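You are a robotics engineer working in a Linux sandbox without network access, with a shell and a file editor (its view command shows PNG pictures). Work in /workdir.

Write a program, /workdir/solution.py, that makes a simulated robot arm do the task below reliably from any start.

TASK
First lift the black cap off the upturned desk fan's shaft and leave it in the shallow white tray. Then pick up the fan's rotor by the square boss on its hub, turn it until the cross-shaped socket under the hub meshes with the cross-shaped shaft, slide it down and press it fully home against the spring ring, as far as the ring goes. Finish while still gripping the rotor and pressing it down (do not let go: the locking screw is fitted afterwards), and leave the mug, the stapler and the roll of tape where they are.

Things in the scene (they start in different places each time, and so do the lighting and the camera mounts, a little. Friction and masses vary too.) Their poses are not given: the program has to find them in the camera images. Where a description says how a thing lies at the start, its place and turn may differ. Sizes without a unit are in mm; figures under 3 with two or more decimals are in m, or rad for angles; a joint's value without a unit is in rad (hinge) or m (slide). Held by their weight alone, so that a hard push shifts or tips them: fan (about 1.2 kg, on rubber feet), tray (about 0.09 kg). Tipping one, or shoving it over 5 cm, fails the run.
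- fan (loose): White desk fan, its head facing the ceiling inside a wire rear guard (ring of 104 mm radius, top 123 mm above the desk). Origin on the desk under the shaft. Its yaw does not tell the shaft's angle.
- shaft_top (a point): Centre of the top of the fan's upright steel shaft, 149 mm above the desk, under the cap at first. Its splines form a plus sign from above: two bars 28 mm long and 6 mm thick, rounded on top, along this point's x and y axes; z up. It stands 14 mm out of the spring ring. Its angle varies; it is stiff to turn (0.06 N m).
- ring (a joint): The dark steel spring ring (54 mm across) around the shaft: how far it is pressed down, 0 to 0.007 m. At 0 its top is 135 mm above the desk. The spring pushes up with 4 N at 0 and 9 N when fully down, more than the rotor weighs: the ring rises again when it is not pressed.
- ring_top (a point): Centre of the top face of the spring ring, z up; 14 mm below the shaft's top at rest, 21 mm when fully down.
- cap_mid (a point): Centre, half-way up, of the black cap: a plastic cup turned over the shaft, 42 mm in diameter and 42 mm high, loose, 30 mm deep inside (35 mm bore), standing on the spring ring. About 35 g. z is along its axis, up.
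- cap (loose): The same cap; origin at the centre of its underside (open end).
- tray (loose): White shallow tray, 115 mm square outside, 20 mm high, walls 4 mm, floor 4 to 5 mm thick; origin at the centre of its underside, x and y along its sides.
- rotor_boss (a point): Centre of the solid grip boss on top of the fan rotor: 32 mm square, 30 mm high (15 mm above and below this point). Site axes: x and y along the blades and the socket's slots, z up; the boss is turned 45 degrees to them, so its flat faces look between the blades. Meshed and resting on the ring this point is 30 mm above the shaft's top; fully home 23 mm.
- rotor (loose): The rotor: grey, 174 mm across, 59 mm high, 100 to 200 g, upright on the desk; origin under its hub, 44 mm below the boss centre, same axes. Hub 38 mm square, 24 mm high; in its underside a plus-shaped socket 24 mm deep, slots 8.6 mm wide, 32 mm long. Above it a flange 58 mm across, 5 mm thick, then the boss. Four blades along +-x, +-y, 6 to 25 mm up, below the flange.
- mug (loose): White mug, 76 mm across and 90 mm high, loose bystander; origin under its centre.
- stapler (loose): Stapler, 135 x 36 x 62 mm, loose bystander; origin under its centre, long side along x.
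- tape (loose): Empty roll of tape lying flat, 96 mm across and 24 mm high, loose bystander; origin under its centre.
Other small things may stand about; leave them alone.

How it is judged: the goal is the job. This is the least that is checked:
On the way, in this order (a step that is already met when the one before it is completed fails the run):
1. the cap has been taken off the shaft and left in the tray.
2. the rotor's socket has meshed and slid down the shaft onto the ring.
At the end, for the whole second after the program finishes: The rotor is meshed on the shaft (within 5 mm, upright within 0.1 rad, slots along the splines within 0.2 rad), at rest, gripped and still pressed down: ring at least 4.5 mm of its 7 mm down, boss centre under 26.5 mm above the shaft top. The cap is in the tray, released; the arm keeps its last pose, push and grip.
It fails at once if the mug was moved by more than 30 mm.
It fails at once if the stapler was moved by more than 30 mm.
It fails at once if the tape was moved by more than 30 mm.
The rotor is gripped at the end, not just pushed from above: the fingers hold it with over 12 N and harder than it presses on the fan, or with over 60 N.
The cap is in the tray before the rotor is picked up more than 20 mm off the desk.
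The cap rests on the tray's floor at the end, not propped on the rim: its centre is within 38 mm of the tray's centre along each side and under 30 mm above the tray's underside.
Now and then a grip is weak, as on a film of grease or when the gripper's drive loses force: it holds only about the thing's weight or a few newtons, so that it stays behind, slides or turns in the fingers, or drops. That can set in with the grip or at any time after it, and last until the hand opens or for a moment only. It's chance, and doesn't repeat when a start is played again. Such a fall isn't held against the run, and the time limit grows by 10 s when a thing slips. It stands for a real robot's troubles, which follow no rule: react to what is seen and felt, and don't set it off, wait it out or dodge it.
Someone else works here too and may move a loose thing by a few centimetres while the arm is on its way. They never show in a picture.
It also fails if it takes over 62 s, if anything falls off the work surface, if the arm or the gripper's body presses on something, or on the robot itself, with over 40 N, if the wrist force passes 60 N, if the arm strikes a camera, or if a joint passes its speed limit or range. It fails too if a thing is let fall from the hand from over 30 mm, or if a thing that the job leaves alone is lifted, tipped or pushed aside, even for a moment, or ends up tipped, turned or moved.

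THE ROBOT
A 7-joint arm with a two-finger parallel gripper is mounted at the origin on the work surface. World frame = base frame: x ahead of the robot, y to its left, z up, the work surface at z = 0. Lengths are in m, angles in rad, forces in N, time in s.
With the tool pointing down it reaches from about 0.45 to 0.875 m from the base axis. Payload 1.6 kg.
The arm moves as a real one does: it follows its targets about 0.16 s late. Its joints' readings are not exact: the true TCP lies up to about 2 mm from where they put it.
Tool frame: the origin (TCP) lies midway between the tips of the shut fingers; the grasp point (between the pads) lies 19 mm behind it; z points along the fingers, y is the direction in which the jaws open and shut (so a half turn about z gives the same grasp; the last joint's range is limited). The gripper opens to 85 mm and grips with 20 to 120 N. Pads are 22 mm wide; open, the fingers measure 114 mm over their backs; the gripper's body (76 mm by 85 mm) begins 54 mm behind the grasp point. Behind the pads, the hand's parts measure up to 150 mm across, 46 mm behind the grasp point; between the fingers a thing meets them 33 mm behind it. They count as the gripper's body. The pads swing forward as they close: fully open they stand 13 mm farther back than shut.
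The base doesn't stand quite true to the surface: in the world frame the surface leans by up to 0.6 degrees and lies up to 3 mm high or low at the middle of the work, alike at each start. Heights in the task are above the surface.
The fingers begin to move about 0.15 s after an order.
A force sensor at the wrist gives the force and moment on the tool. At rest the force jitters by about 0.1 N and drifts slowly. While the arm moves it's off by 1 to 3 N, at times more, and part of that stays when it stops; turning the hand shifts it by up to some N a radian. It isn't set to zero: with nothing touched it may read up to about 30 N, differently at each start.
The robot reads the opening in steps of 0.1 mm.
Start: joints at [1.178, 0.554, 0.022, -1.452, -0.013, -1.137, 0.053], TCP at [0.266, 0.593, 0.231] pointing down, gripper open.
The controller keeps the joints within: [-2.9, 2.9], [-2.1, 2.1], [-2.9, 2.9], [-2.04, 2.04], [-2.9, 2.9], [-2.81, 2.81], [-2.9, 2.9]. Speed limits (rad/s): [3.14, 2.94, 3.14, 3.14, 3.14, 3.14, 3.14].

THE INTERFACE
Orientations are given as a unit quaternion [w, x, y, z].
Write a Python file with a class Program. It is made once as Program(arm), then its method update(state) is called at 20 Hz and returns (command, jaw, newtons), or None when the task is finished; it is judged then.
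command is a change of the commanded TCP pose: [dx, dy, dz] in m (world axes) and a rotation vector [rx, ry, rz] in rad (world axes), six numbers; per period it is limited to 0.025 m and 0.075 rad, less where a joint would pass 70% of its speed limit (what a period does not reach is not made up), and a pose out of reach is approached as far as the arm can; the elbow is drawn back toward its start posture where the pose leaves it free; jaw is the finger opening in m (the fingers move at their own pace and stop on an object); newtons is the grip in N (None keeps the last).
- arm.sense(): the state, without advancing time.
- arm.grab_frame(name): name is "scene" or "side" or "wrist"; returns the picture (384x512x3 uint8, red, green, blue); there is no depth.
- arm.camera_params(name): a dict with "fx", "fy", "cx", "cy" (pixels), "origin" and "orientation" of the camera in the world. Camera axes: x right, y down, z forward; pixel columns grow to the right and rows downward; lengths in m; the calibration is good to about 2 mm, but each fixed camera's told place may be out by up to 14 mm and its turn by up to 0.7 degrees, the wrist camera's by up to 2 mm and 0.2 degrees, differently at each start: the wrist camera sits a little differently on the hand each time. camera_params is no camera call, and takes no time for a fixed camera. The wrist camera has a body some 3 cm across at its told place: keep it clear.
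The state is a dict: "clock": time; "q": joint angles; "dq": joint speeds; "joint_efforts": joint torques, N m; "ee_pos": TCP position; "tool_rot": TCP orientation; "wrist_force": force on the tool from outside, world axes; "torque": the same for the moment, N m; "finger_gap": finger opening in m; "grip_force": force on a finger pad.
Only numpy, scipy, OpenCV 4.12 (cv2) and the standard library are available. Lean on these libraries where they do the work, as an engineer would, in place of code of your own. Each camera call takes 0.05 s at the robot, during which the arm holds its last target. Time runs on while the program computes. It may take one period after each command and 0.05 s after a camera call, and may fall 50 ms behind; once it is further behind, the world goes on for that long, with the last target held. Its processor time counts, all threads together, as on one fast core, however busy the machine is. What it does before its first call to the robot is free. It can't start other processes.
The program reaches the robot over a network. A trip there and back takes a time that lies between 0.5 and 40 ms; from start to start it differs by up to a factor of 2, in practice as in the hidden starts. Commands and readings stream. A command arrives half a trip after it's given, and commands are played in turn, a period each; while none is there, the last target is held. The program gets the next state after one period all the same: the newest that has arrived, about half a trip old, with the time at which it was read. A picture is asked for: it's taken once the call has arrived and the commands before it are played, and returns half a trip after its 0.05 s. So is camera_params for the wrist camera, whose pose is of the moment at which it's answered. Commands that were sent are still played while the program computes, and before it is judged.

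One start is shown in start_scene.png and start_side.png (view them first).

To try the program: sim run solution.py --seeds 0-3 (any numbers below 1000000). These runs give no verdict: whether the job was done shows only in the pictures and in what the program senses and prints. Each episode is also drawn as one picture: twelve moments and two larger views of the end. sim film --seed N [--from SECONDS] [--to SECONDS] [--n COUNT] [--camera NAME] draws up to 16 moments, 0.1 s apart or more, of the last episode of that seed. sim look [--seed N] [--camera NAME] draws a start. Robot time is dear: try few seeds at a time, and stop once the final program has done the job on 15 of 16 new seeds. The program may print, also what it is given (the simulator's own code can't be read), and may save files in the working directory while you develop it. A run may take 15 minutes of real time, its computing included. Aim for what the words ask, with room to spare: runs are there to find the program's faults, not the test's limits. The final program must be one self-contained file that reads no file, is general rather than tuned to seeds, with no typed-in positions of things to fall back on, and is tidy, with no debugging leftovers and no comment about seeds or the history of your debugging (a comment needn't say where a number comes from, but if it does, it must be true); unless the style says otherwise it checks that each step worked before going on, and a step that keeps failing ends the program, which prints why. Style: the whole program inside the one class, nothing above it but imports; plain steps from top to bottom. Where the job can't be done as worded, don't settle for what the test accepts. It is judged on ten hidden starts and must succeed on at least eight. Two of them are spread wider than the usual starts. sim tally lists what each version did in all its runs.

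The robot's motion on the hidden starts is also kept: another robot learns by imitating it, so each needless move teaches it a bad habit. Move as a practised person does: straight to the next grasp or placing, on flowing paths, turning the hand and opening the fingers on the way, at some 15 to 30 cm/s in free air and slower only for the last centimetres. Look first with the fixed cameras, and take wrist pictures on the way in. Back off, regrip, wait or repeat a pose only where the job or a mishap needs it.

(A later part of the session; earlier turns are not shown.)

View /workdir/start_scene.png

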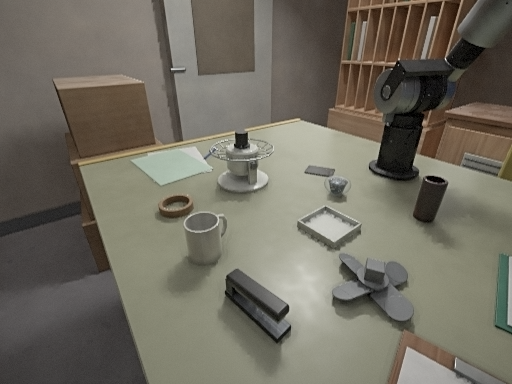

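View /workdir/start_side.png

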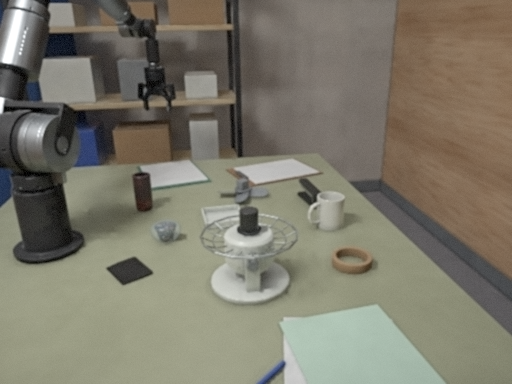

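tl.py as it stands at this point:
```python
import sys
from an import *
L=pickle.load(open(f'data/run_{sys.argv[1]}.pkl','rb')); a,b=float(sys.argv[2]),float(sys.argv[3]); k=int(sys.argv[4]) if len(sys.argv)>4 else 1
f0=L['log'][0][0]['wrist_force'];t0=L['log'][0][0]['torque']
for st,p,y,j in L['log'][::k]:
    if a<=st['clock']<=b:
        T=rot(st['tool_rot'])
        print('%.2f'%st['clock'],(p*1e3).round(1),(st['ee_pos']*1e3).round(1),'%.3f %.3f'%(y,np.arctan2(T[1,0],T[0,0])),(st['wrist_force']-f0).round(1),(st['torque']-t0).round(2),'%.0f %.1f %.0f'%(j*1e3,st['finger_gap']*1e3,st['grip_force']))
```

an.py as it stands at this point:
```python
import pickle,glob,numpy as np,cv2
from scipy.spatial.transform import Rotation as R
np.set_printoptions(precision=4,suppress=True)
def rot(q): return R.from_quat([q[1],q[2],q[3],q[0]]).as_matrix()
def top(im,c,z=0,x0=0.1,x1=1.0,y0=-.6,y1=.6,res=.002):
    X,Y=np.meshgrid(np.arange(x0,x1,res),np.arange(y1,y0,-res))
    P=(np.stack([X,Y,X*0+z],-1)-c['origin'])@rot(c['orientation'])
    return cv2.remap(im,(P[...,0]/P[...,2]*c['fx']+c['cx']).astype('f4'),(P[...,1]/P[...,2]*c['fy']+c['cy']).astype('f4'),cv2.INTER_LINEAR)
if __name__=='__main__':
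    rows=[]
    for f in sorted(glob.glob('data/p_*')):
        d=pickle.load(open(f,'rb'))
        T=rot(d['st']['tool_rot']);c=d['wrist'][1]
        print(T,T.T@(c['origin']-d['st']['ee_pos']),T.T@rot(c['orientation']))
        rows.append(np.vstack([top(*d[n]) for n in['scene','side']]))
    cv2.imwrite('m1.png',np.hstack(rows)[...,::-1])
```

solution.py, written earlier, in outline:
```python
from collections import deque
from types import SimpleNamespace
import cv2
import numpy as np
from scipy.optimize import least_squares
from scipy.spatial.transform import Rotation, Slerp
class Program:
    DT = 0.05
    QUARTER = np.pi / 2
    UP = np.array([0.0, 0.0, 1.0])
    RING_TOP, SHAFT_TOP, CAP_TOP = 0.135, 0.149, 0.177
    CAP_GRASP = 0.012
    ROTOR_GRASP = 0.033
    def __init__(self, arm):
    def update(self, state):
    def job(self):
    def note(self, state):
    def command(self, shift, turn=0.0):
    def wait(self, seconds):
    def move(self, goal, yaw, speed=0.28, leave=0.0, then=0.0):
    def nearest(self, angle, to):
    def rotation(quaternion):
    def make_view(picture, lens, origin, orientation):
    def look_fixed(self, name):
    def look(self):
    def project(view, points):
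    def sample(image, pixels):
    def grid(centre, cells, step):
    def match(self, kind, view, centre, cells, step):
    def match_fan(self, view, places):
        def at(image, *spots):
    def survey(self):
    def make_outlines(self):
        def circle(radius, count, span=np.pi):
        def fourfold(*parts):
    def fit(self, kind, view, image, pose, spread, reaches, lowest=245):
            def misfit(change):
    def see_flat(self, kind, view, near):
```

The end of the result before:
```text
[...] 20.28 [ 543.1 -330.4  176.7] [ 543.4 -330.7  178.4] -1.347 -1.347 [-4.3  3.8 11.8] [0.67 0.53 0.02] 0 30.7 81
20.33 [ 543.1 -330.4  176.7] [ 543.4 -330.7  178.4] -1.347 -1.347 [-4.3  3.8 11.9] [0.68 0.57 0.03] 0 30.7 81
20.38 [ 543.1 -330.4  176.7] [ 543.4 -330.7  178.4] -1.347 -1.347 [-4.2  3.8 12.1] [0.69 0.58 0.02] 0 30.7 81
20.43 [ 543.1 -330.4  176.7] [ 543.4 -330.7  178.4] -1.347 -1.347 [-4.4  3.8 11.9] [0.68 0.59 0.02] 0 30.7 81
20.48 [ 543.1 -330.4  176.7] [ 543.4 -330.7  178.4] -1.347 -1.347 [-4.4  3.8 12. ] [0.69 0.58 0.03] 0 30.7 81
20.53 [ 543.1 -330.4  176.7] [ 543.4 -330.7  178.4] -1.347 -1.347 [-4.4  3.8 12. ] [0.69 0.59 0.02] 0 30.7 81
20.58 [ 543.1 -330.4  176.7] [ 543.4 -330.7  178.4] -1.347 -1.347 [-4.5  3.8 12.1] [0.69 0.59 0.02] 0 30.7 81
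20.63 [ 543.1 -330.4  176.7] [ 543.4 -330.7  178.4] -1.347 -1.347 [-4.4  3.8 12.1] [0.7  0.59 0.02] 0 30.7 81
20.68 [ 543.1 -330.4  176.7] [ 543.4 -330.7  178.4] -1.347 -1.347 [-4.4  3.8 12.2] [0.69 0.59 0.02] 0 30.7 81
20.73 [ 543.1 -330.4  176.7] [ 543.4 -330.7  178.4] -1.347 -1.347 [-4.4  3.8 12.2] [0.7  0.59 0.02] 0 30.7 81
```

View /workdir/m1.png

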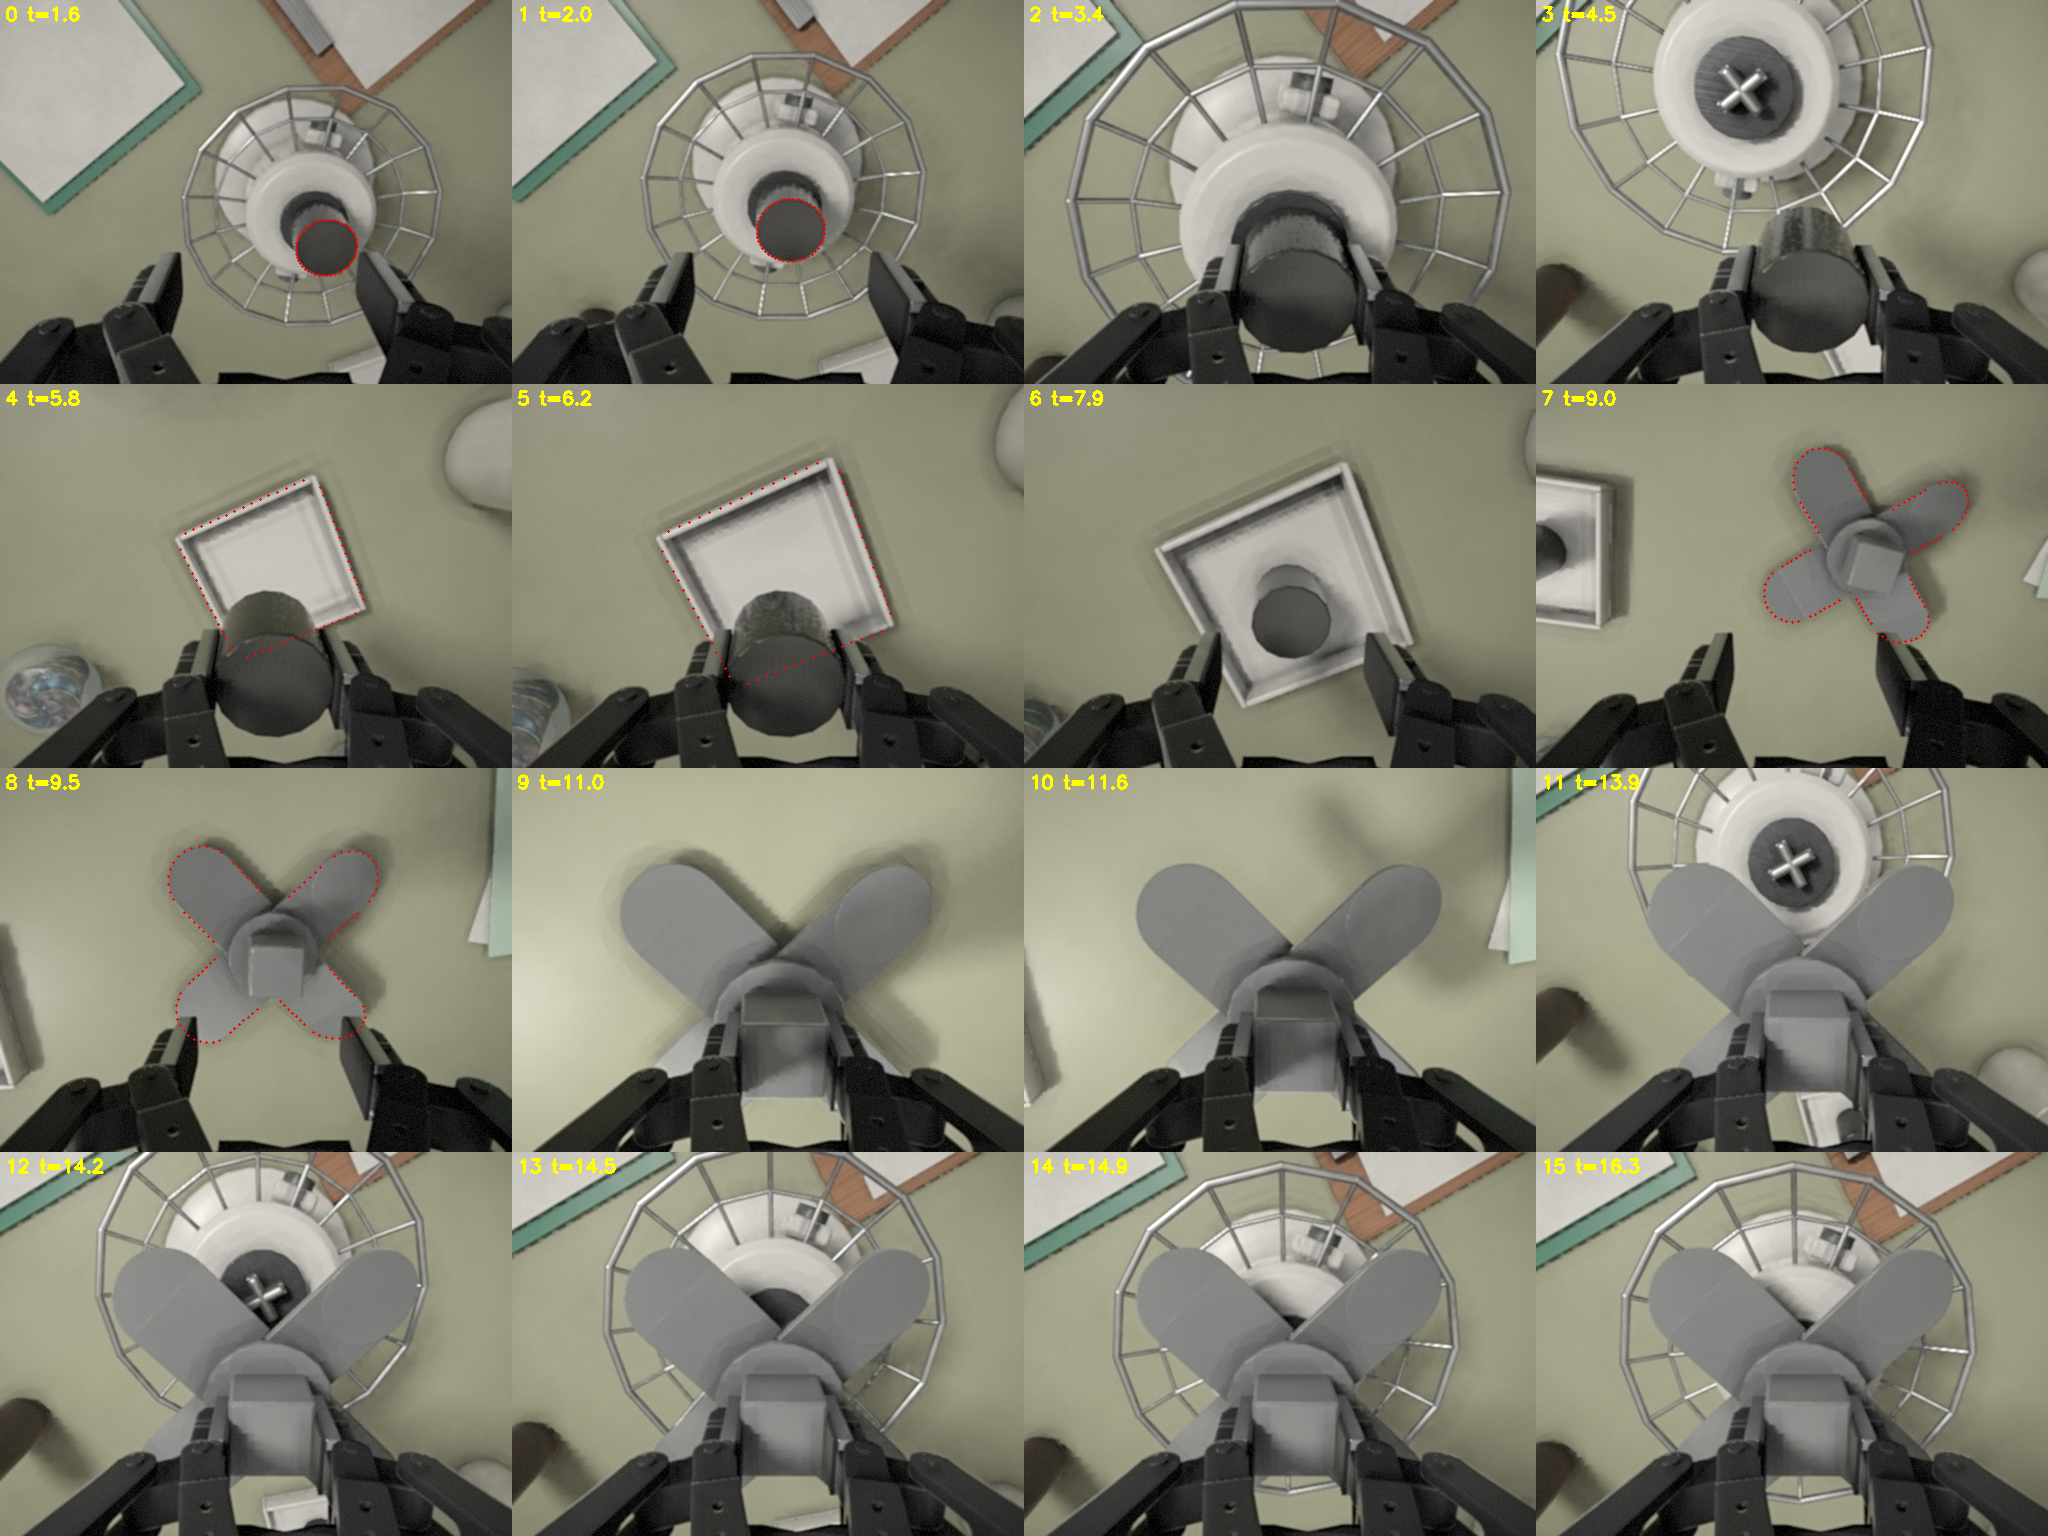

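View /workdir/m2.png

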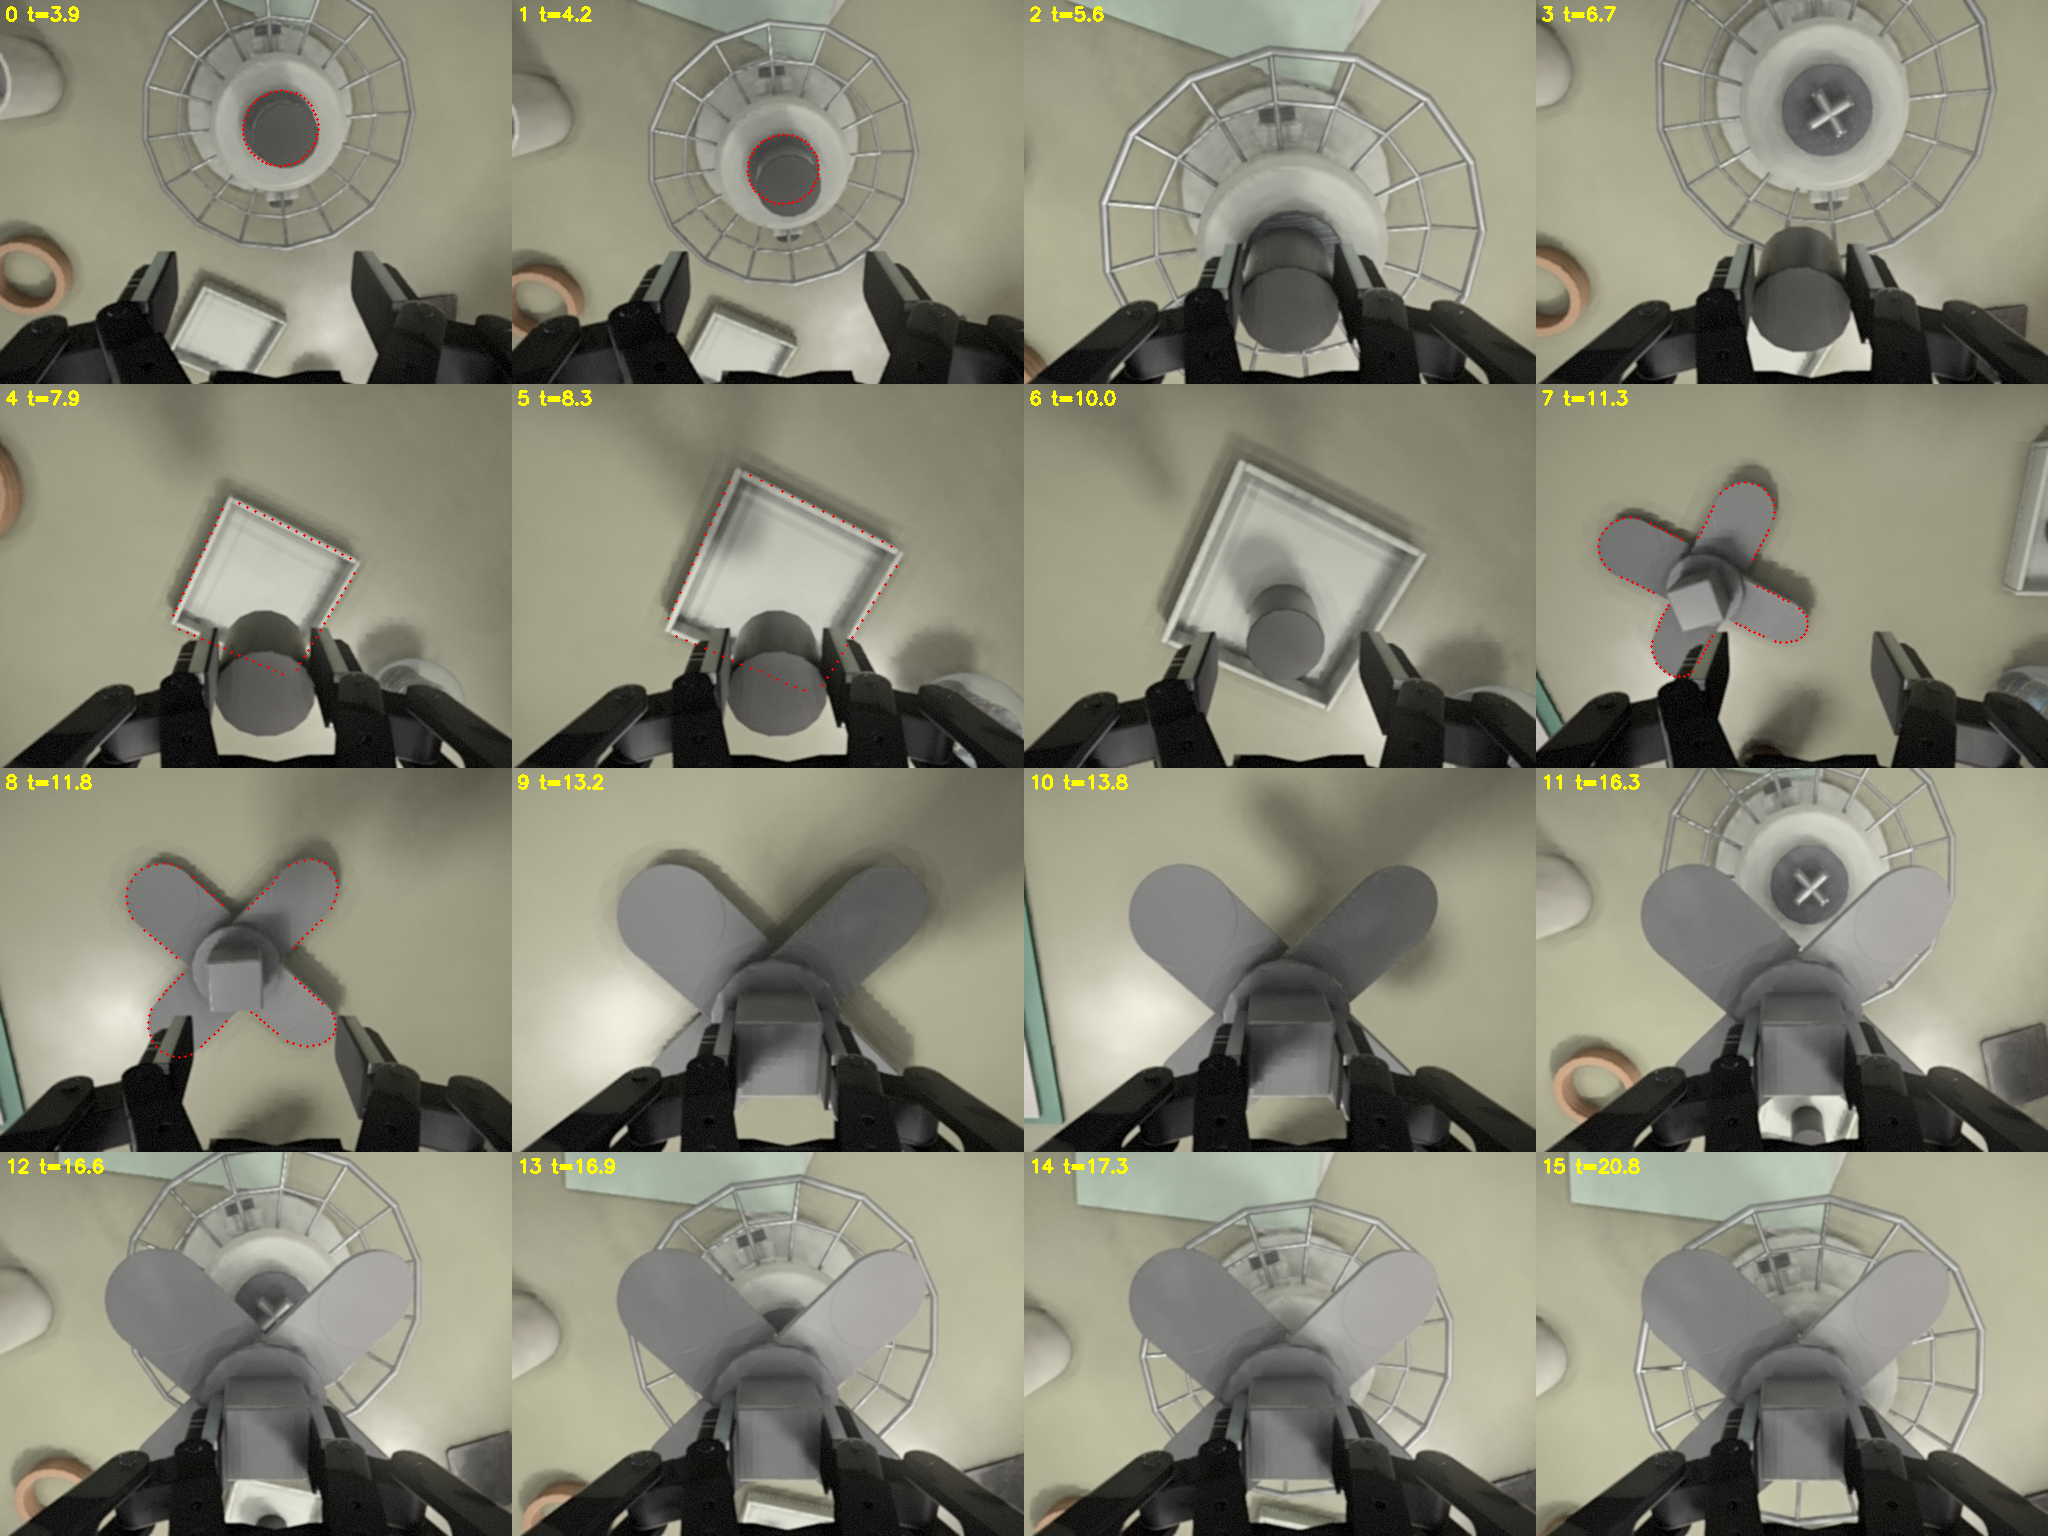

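```bash
cd /workdir; python3 tl.py 0.9325 8.5 10 2;  python3 tl.py 0.9325 12 13.7; python3 tl.py 0.9262 10 11.4 2; python3 -c "
from an import *
o=[]
for k,ii in(('0.9262',(3,11,12)),('0.9325',(3,11,12))):
    L=pickle.load(open(f'data/run_{k}.pkl','rb'))
    o.append(np.hstack([cv2.resize(L['views'][i]['im'][30:190,x:x+160],None,fx=4,fy=4,interpolation=cv2.INTER_CUBIC) for i,x in zip(ii,(130,180,180) if k=='0.9262' else (210,190,190))]))
cv2.imwrite('m1.png',np.vstack(o)[...,::-1])"
```

View /workdir/m1.png

```text
8.57 [463.  -43.2  41.8] [464.5 -43.2  63. ] -1.140 -1.140 [-2.4  1.7 -0.4] [ 0.05 -0.    0.02] 0 39.1 30
8.67 [462.8 -43.1  31.8] [464.  -43.2  53.1] -1.140 -1.140 [-3.   1.8 -0.6] [ 0.06 -0.    0.02] 0 39.1 30
8.77 [462.6 -43.   21.9] [463.4 -43.1  42.6] -1.140 -1.140 [-2.   1.3 -0.3] [ 0.05 -0.01  0.02] 0 39.1 30
8.87 [462.4 -43.   16.3] [463.  -43.   32.4] -1.140 -1.140 [-2.8  0.8 -0.4] [ 0.05 -0.    0.02] 0 39.1 30
8.97 [462.4 -42.9  15.1] [463.6 -44.6  24.5] -1.140 -1.140 [-4.9 -3.6 38.4] [-0.55  0.63 -0.01] 0 38.6 26
9.07 [462.4 -42.9  15.1] [464.5 -46.5  20.2] -1.140 -1.142 [-3.9 -5.1 47. ] [-0.74  0.49  0.02] 0 37.4 24
9.17 [462.4 -42.9  15.1] [464.8 -47.1  18.5] -1.140 -1.142 [-3.7 -7.1 46.1] [-1.11  0.44  0.05] 60 36.8 25
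9.27 [462.4 -42.9  15.1] [464.9 -47.1  18.5] -1.140 -1.142 [-4.9 -6.2 48.3] [-0.99  0.72  0.07] 60 36.8 25
9.37 [462.4 -42.9  15.1] [464.3 -46.   17.6] -1.140 -1.144 [-2.   1.   1.5] [ 0.07 -0.03  0.02] 60 41.6 0
9.47 [462.4 -42.9  17.4] [462.4 -44.1  15.4] -1.140 -1.143 [-2.6  1.7 -0.2] [0.07 0.01 0.02] 60 56.2 0
9.57 [462.4 -42.9  28.6] [462.3 -43.8  15. ] -1.140 -1.142 [-2.2  1.3  0.3] [ 0.05 -0.    0.02] 60 60.0 0
9.67 [462.4 -42.9  48.9] [460.7 -42.3  17.1] -1.140 -1.141 [-2.1  1.3 -0.9] [0.08 0.01 0.02] 60 60.0 0
9.77 [462.4 -42.9  72.4] [460.2 -42.3  28.1] -1.140 -1.141 [-2.3  1.4  0. ] [0.06 0.   0.01] 60 60.0 0
9.87 [462.4 -42.9  91.7] [461.2 -42.6  47.6] -1.140 -1.141 [-1.4  1.4  0.4] [ 0.05 -0.    0.02] 60 60.0 0
9.97 [462.4 -40.9 107. ] [462.2 -42.5  69.7] -1.128 -1.141 [-3.   1.6 -0.9] [ 0.06 -0.01  0.02] 60 60.0 0
12.00 [414.2 256.   70.4] [415.1 254.7  90. ] 0.282 0.277 [-0.4 -0.8 -0. ] [ 0.04  0.02 -0.02] 60 60.0 0
12.05 [414.1 256.5  65.4] [415.2 255.2  86. ] 0.284 0.278 [-0.4 -0.3  0.2] [ 0.03  0.01 -0.02] 60 60.0 0
12.10 [413.9 257.   60.4] [415.1 255.4  81.4] 0.285 0.279 [-0.   0.6 -1. ] [ 0.01  0.02 -0.02] 60 60.0 0
12.15 [413.7 257.5  55.5] [414.9 255.7  76.4] 0.287 0.281 [-1.  -0.  -0.3] [ 0.02  0.02 -0.02] 60 60.0 0
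12.20 [413.5 258.   50.5] [414.6 256.1  71.2] 0.288 0.282 [-1.3  0.3  0.8] [ 0.02  0.02 -0.02] 60 60.0 0
12.25 [413.3 258.5  45.5] [414.3 256.5  66.1] 0.289 0.283 [-1.4  0.4  0.2] [ 0.02  0.02 -0.02] 60 60.0 0
12.30 [413.1 259.   40.6] [414.  257.   60.9] 0.289 0.285 [-0.6 -0.3  0.5] [ 0.02  0.02 -0.02] 60 60.0 0
12.35 [413.  259.4  36.8] [413.8 257.5  55.9] 0.290 0.286 [-0.5 -0.4 -0.4] [ 0.02  0.02 -0.02] 60 60.0 0
12.40 [412.9 259.6  34.6] [413.6 258.   50.9] 0.290 0.287 [-0.8 -0.7  0.9] [ 0.02  0.02 -0.02] 60 60.0 0
12.45 [412.9 259.7  33.8] [413.4 258.4  46.1] 0.291 0.288 [-0.9 -0.1  0.4] [ 0.02  0.02 -0.02] 60 60.0 0
12.50 [412.9 259.7  33.3] [413.1 258.8  41.6] 0.291 0.289 [-1.8 -0.1  0.9] [ 0.03  0.02 -0.02] 60 60.0 0
12.55 [412.9 259.7  33.3] [412.7 259.   38. ] 0.291 0.290 [-0.7 -0.   0.5] [ 0.02  0.02 -0.02] 0 60.0 0
12.60 [412.9 259.7  33.3] [412.5 259.1  35.6] 0.291 0.290 [-1.3  0.2  0. ] [ 0.02  0.02 -0.02] 0 60.0 0
12.65 [412.9 259.7  33.3] [412.5 259.3  34.2] 0.291 0.291 [-1.1 -0.   0.2] [ 0.03  0.02 -0.02] 0 60.0 0
12.70 [412.9 259.7  33.3] [412.6 259.5  33.7] 0.291 0.291 [-1.4 -0.1  0.5] [ 0.02  0.02 -0.02] 0 60.0 0
12.75 [412.9 259.7  33.3] [412.8 259.6  33.7] 0.291 0.291 [-1.5 -0.4  0.3] [ 0.02  0.02 -0.02] 0 55.3 0
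12.80 [412.9 259.7  33.3] [413.  259.7  33.7] 0.291 0.291 [-1.2 -0.2  0.1] [ 0.02  0.02 -0.02] 0 48.0 0
12.85 [412.9 259.7  33.3] [413.  259.8  33.7] 0.291 0.291 [-1.2 -0.   0.2] [ 0.02  0.02 -0.02] 0 40.5 0
12.90 [412.9 259.7  33.3] [413.1 259.7  33.7] 0.291 0.291 [-0.7 -0.5  0.4] [-0.05 -0.02 -0.02] 0 33.0 0
12.95 [412.9 259.7  33.3] [413.4 259.8  34. ] 0.291 0.291 [-2.7  1.4 11.5] [0.55 0.46 0.01] 0 30.8 79
13.00 [412.9 259.7  33.3] [413.3 259.8  34. ] 0.291 0.291 [-1.8 -0.7 10.3] [ 0.12  0.19 -0.  ] 0 30.8 78
13.05 [412.9 259.7  33.3] [413.3 259.8  34. ] 0.291 0.291 [-1.9 -0.1  9.5] [ 0.22  0.2  -0.02] 0 30.8 78
13.10 [412.9 259.7  33.3] [413.3 259.8  34. ] 0.291 0.291 [-1.7 -0.   9. ] [ 0.23  0.18 -0.03] 0 30.8 78
13.15 [412.9 259.7  35.5] [413.3 259.8  34. ] 0.291 0.291 [-1.8 -0.3  8.9] [ 0.16  0.18 -0.02] 0 30.8 78
13.27 [412.9 259.7  40. ] [413.3 259.8  34. ] 0.291 0.291 [-1.6 -0.1  7.9] [ 0.18  0.16 -0.01] 0 30.8 78
13.32 [412.9 259.7  46.8] [413.3 259.8  34. ] 0.291 0.291 [-1.4  0.3  6. ] [ 0.22  0.14 -0.01] 0 30.8 78
13.37 [412.9 259.7  55.8] [413.  259.7  34.4] 0.291 0.291 [-0.8  0.2 -1.6] [ 0.03 -0.01 -0.02] 0 30.7 79
13.42 [412.9 259.7  67. ] [411.8 259.   36. ] 0.291 0.291 [-1.5 -0.7 -2.7] [ 0.02  0.02 -0.02] 0 30.7 79
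13.47 [412.9 259.7  80.5] [410.8 258.5  39.9] 0.291 0.290 [-1.9 -1.3 -2.4] [-0.    0.04 -0.02] 0 30.7 79
13.52 [412.9 259.7  94.5] [410.7 258.5  46.4] 0.291 0.290 [-1.3 -0.6 -2.9] [ 0.02  0.03 -0.02] 0 30.7 79
13.57 [412.9 259.7 108.4] [411.1 258.7  55.3] 0.291 0.290 [-1.2 -0.7 -1.5] [ 0.02  0.01 -0.02] 0 30.7 79
13.62 [412.9 259.7 121.2] [411.4 259.   66.2] 0.291 0.290 [-1.6 -0.8 -2.3] [ 0.02  0.02 -0.02] 0 30.7 79
13.67 [412.9 259.7 132.9] [411.7 259.2  78.7] 0.291 0.290 [ 0.1 -0.1 -2.4] [ 0.02  0.02 -0.02] 0 30.7 79
10.09 [ 549.9 -249.7   32.6] [ 549.5 -249.2   52.4] -0.065 -0.064 [ 2.3 -1.7  0.1] [-0.07  0.01  0.02] 60 60.0 0
10.19 [ 550.  -249.8   28.9] [ 549.7 -249.5   42.4] -0.065 -0.065 [ 1.4 -0.7  0.2] [-0.08  0.01  0.02] 60 60.0 0
10.29 [ 550.  -249.8   28.2] [ 549.6 -249.5   33.9] -0.065 -0.065 [ 1.8 -2.2 -0.1] [-0.08  0.01  0.02] 0 60.0 0
10.39 [ 550.  -249.8   28.2] [ 549.5 -249.6   29.4] -0.065 -0.065 [ 1.8 -1.6 -0.5] [-0.08  0.01  0.02] 0 60.0 0
10.49 [ 550.  -249.8   28.2] [ 549.8 -249.8   28.2] -0.065 -0.065 [ 2.  -2.  -0.2] [-0.08  0.    0.02] 0 55.3 0
10.59 [ 550.  -249.8   28.2] [ 549.8 -249.8   27.7] -0.065 -0.065 [ 1.8 -1.6 -0. ] [-0.07  0.01  0.02] 0 40.5 0
10.69 [ 550.  -249.8   28.2] [ 550.2 -250.    28.3] -0.065 -0.065 [ 1.9 -2.  -1.9] [-0.09  0.04  0.02] 0 30.8 80
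10.79 [ 550.  -249.8   28.2] [ 550.  -249.7   28.2] -0.065 -0.065 [ 1.8 -1.9  0.6] [-0.05 -0.    0.03] 0 30.8 80
10.89 [ 550.  -249.8   30.5] [ 550.  -249.7   28.2] -0.065 -0.065 [ 1.7 -1.6  0.6] [0.01 0.03 0.02] 0 30.8 80
11.06 [ 550.  -249.8   41.7] [ 550.  -249.7   28.3] -0.065 -0.065 [ 0.7 -0.8  1.8] [0.16 0.16 0.03] 0 30.8 80
11.16 [ 550.  -249.8   62. ] [ 549.6 -249.7   31.3] -0.065 -0.065 [ 1.3 -1.4 -2.6] [-0.09 -0.    0.02] 0 31.7 19
11.26 [ 550.  -249.8   89.5] [ 548.1 -249.    41.6] -0.065 -0.066 [ 1.  -2.3 -2.7] [-0.06  0.05  0.02] 0 30.6 84
11.36 [ 550.  -249.8  116.1] [ 548.8 -249.2   61.6] -0.065 -0.066 [ 1.5 -2.7 -2.2] [-0.08  0.01  0.01] 0 30.6 84
```

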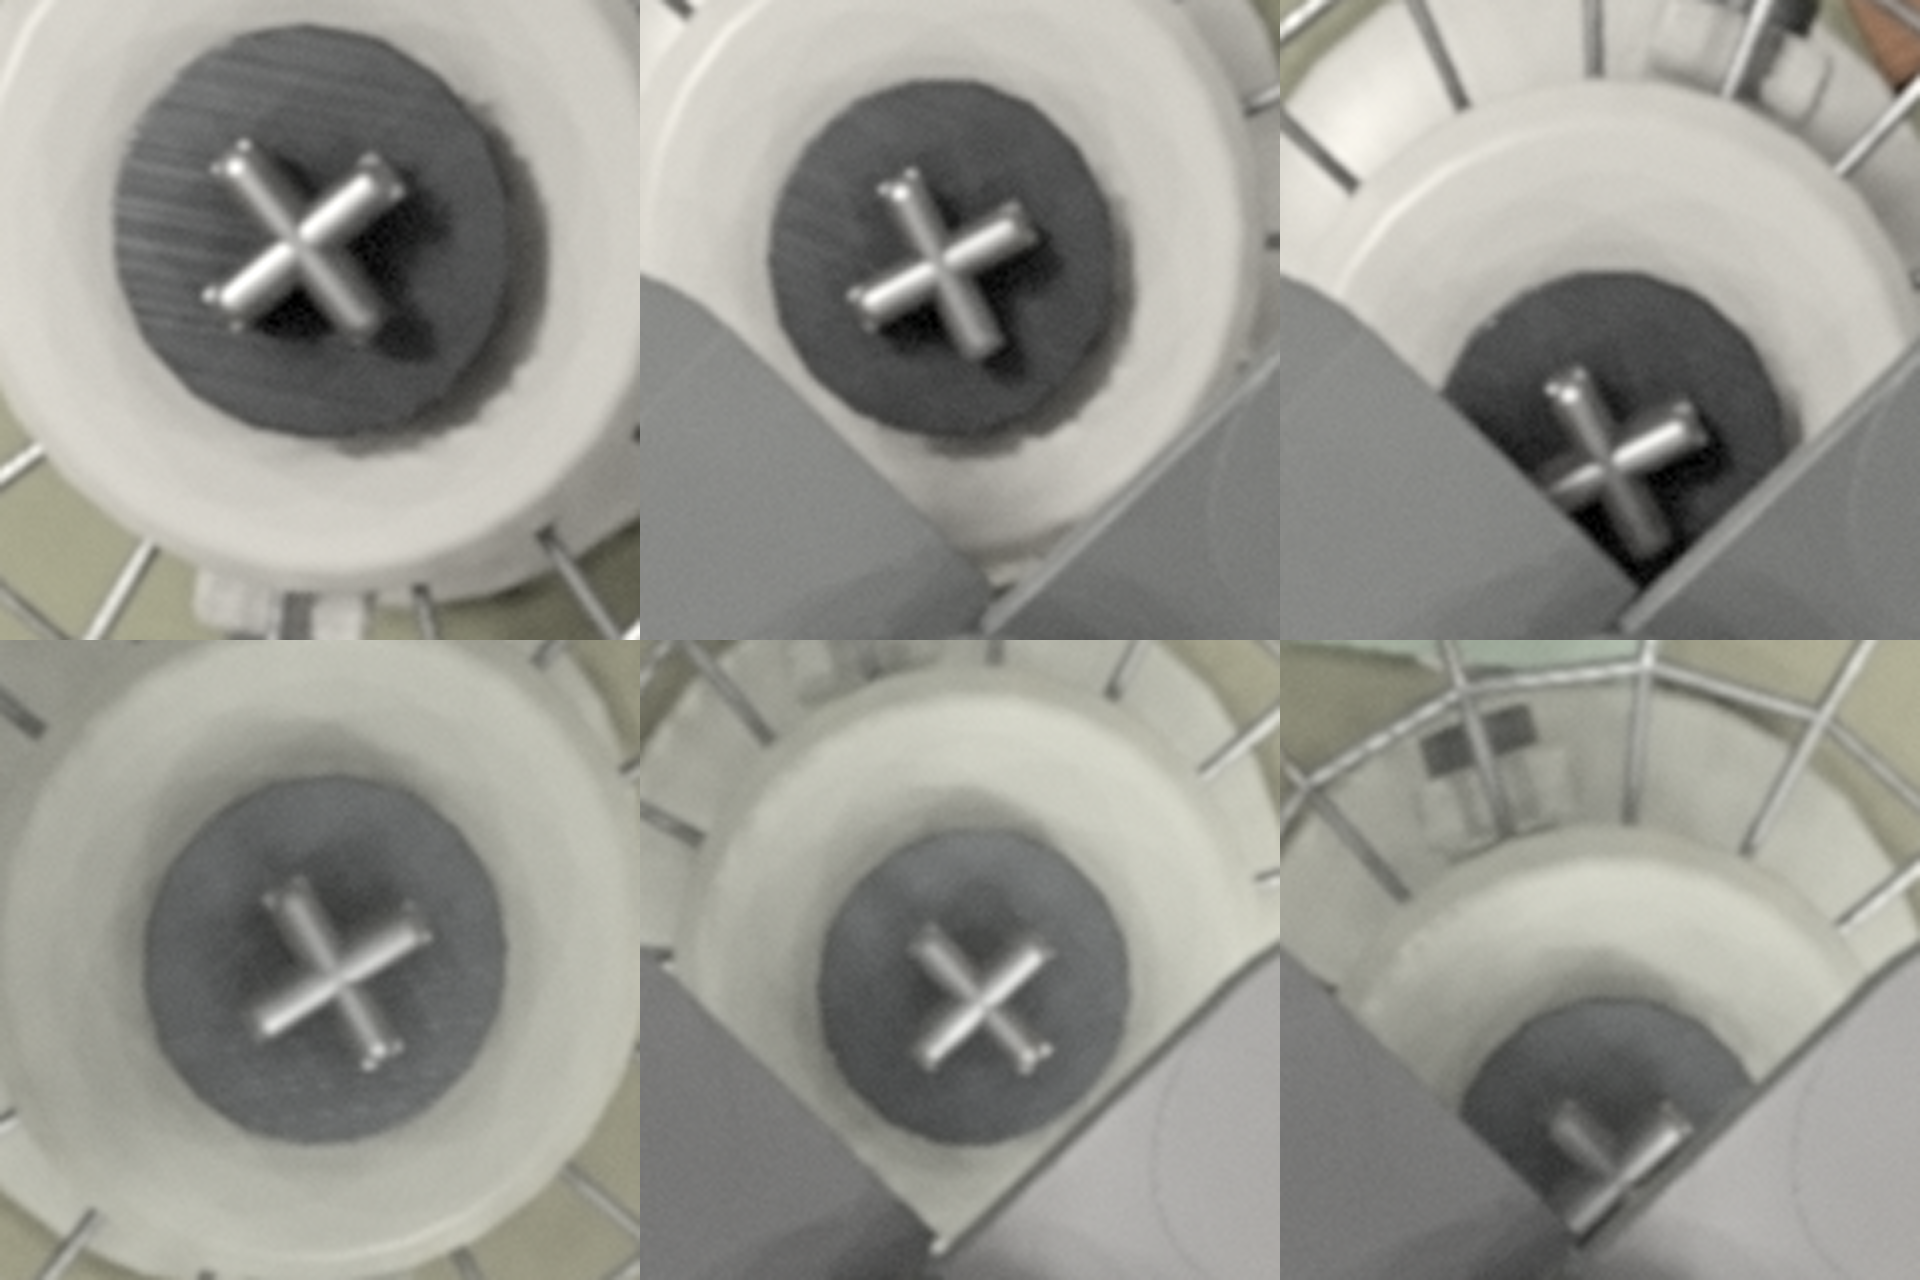

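```bash
cd /workdir; cat > off.py <<'E'
from an import *
from solution import Program
from scipy.spatial.transform import Slerp
def load(k):
    L=pickle.load(open(f'data/run_{k}.pkl','rb')); P=Program(None)
    P.eye_place,q,P.lens=L['eye']; P.eye_turn=R.from_quat(q); return L,P
def view(L,P,i,d=.05):
    v=L['views'][i]; t,p,q=zip(*v['track']); m=t[-1]-d
    tcp=np.array([np.interp(m,t,a) for a in np.transpose(p)]); h=Slerp(t,R.from_quat(q))(m)
    w=P.make_view(v['im'],P.lens,tcp+h.apply(P.eye_place),h*P.eye_turn); w.tcp,w.hand=tcp,h; w.speed=(p[-1]-p[-2])/(t[-1]-t[-2]); return w
if __name__=='__main__':
  for k,f in(('0.9262',[.503,.316,.135]),('0.9325',[.543,-.326,.131])):
    L,P=load(k)
    for d in(0,.025,.05,.075):
      for i in(3,11):
        v=view(L,P,i,d); p,s=P.fit('ring',v,v.light,np.r_[f,0,0,0],[.01,.01,.01,0,0,0],(14,8,4,2),165 if i>3 else 200)
        print(k,d,i,(p[:3]*1e3).round(1),round(s,2),v.speed.round(2))
      for i in (4,5,7,8):
        v=view(L,P,i,d); kind,p0=[(x[1],x[2]) for x in L['fits'] if x[0]==i][0]
        p,a=P.see_flat(kind,v,p0[:3]); print('      ',kind,(p*1e3).round(1),round(a,3),v.speed.round(2))
    for sp in(0,.1):
      for i in range(9,16):
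        v=view(L,P,i); yaw=np.arctan2(*v.hand.apply([1,0,0])[1::-1])
        p,s=P.fit('rotor',v,v.tint,np.r_[v.tcp-[0,0,.033],0,0,yaw+np.pi/4],[.005,.005,.01,sp,sp,.1],(10,4,2))
        print(i,(v.hand.inv().apply(p[:3]-v.tcp)*1e3).round(2),v.hand.inv().apply(R.from_euler('xyz',p[3:]).apply([0,0,1])).round(3),round(p[5]-yaw-np.pi/4,4),round(s,2))
E
python3 off.py
```

```text
0.9262 0 3 [504.5 312.9 146.5] 0.35 [-0.   -0.07 -0.01]
0.9262 0 11 [502.6 325.2 144.2] 0.55 [-0.    0.15 -0.06]
       tray [509.8  -1.   -8.5] 0.021 [-0.01 -0.09 -0.14]
       tray [511.    4.3  -9.9] 0.02 [ 0.01  0.   -0.16]
       rotor [ 548.6 -259.1   -3.2] 0.675 [ 0.01 -0.15  0.01]
       rotor [ 550.9 -251.4  -12.1] 0.714 [ 0.02 -0.03 -0.15]
0.9262 0.025 3 [504.5 314.8 146.6] 0.35 [-0.   -0.07 -0.01]
0.9262 0.025 11 [502.  322.9 130. ] 0.8 [-0.    0.15 -0.06]
       tray [510.2   1.3  -5. ] 0.021 [-0.01 -0.09 -0.14]
       tray [510.9   4.3  -5.9] 0.02 [ 0.01  0.   -0.16]
       rotor [ 549.2 -255.1   -3.5] 0.694 [ 0.01 -0.15  0.01]
       rotor [ 550.5 -250.6   -8.4] 0.716 [ 0.02 -0.03 -0.15]
0.9262 0.05 3 [504.6 316.6 146.9] 0.33 [-0.   -0.07 -0.01]
0.9262 0.05 11 [503.  317.9 146.7] 0.52 [-0.    0.15 -0.06]
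       tray [510.5   3.5  -1.5] 0.021 [-0.01 -0.09 -0.14]
       tray [510.8   4.2  -1.9] 0.02 [ 0.01  0.   -0.16]
       rotor [ 549.7 -251.    -3.8] 0.713 [ 0.01 -0.15  0.01]
       rotor [ 550.  -249.8   -4.7] 0.72 [ 0.02 -0.03 -0.15]
0.9262 0.075 3 [504.6 318.9 147.3] 0.35 [-0.   -0.07 -0.01]
0.9262 0.075 11 [503.2 314.2 148.1] 0.52 [-0.    0.15 -0.06]
       tray [510.8   6.    1.9] 0.021 [-0.01 -0.09 -0.14]
       tray [510.7   4.2   2.2] 0.02 [ 0.01  0.   -0.16]
       rotor [ 550.4 -246.7   -4. ] 0.733 [ 0.01 -0.15  0.01]
       rotor [ 549.6 -248.9   -0.9] 0.724 [ 0.02 -0.03 -0.15]
9 [ 0.36 -0.81 31.71] [-0. -0. -1.] 0.0027 0.85
10 [-0.58 -0.73 35.8 ] [ 0.001 -0.002 -1.   ] -0.0009 0.74
11 [ 0.34 -0.46 35.76] [-0.  0. -1.] 0.0051 0.67
12 [ 0.42 -0.63 35.58] [-0. -0. -1.] 0.0027 0.61
13 [ 0.27 -0.55 35.66] [-0. -0. -1.] 0.0051 0.59
14 [ 0.36 -0.07 35.32] [-0.     0.001 -1.   ] 0.007 0.65
15 [ 0.06 -0.64 35.71] [ 0.001  0.002 -1.   ] -0.0004 0.61
9 [ 0.38 -0.81 31.85] [-0.018  0.037 -0.999] -0.0048 0.93
10 [ 0.55 -0.4  37.82] [-0.057  0.026 -0.998] 0.0034 0.83
11 [ 0.39 -0.46 35.89] [-0.004  0.    -1.   ] 0.0052 0.69
12 [ 0.1  -0.53 34.86] [ 0.021  0.006 -1.   ] 0.0027 0.63
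13 [ 0.03 -0.72 34.42] [ 0.023  0.002 -1.   ] 0.0027 0.61
14 [ 0.01 -0.13 34.3 ] [ 0.024  0.022 -0.999] 0.0047 0.65
15 [-0.09 -0.41 33.94] [ 0.033  0.02  -0.999] 0.0022 0.63
0.9325 0 3 [ 535.3 -322.6   92.2] 0.38 [-0.02  0.08 -0.02]
0.9325 0 11 [ 535.7 -325.9  123.9] 0.98 [ 0.02 -0.13 -0.05]
       tray [460.8 -36.5  -9.6] -0.021 [-0.03  0.1  -0.13]
       tray [461.2 -41.9 -11.9] -0.023 [-0.02  0.02 -0.16]
       rotor [409.  266.2   1.3] 1.116 [-0.03  0.15  0.01]
       rotor [411.1 263.3  -6.4] 1.087 [-0.03  0.07 -0.13]
0.9325 0.025 3 [ 534.  -317.6  127.2] 0.98 [-0.02  0.08 -0.02]
0.9325 0.025 11 [ 535.3 -322.7  125.2] 0.98 [ 0.02 -0.13 -0.05]
       tray [461.5 -39.   -6.3] -0.022 [-0.03  0.1  -0.13]
       tray [461.8 -42.4  -7.9] -0.022 [-0.02  0.02 -0.16]
       rotor [411.3 262.8   1. ] 1.094 [-0.03  0.15  0.01]
       rotor [412.  261.5  -3. ] 1.082 [-0.03  0.07 -0.13]
0.9325 0.05 3 [ 534.5 -319.5  127.7] 0.98 [-0.02  0.08 -0.02]
0.9325 0.05 11 [ 534.8 -319.5  126.4] 0.98 [ 0.02 -0.13 -0.05]
       tray [462.3 -41.5  -3. ] -0.022 [-0.03  0.1  -0.13]
       tray [462.4 -42.9  -3.9] -0.022 [-0.02  0.02 -0.16]
       rotor [413.5 259.4   0.6] 1.072 [-0.03  0.15  0.01]
       rotor [412.9 259.7   0.2] 1.077 [-0.03  0.07 -0.13]
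0.9325 0.075 3 [ 535.1 -321.8  128.2] 0.98 [-0.02  0.08 -0.02]
0.9325 0.075 11 [ 534.2 -316.1  127.4] 0.98 [ 0.02 -0.13 -0.05]
       tray [463.  -44.1   0.2] -0.022 [-0.03  0.1  -0.13]
       tray [463.  -43.5   0.3] -0.022 [-0.02  0.02 -0.16]
       rotor [416.1 255.6   0.3] 1.047 [-0.03  0.15  0.01]
       rotor [413.8 257.9   3.7] 1.072 [-0.03  0.07 -0.13]
9 [ 0.01 -2.9  33.45] [ 0.001 -0.    -1.   ] -0.0013 0.74
10 [-0.74 -3.3  34.65] [-0.001 -0.001 -1.   ] -0.0033 0.7
11 [-0.55 -2.8  33.9 ] [ 0.001 -0.004 -1.   ] -0.0027 0.41
12 [-0.6  -2.9  34.22] [ 0.    -0.001 -1.   ] -0.0029 0.56
13 [-0.53 -2.91 34.33] [-0. -0. -1.] -0.0061 0.61
14 [-0.61 -2.89 34.02] [ 0.001 -0.001 -1.   ] -0.0055 0.56
15 [-0.7  -2.87 34.35] [ 0.001 -0.    -1.   ] -0.0052 0.65
9 [ 0.71 -2.81 35.44] [-0.041 -0.001 -0.999] 0.0028 0.89
10 [-0.89 -2.99 32.93] [ 0.013  0.058 -0.998] -0.011 0.76
11 [-2.44 -1.39 18.59] [ 0.265  0.104 -0.959] 0.0023 0.54
12 [ 2.23 -1.15 36.74] [-0.128 -0.044 -0.991] 0.0179 0.58
13 [ 0.95 -1.92 35.44] [-0.071 -0.    -0.997] 0.0035 0.63
14 [-0.15 -2.53 34.05] [-0.021  0.038 -0.999] -0.0067 0.63
15 [-0.19 -2.71 35.47] [-0.033  0.006 -0.999] -0.0033 0.7
```

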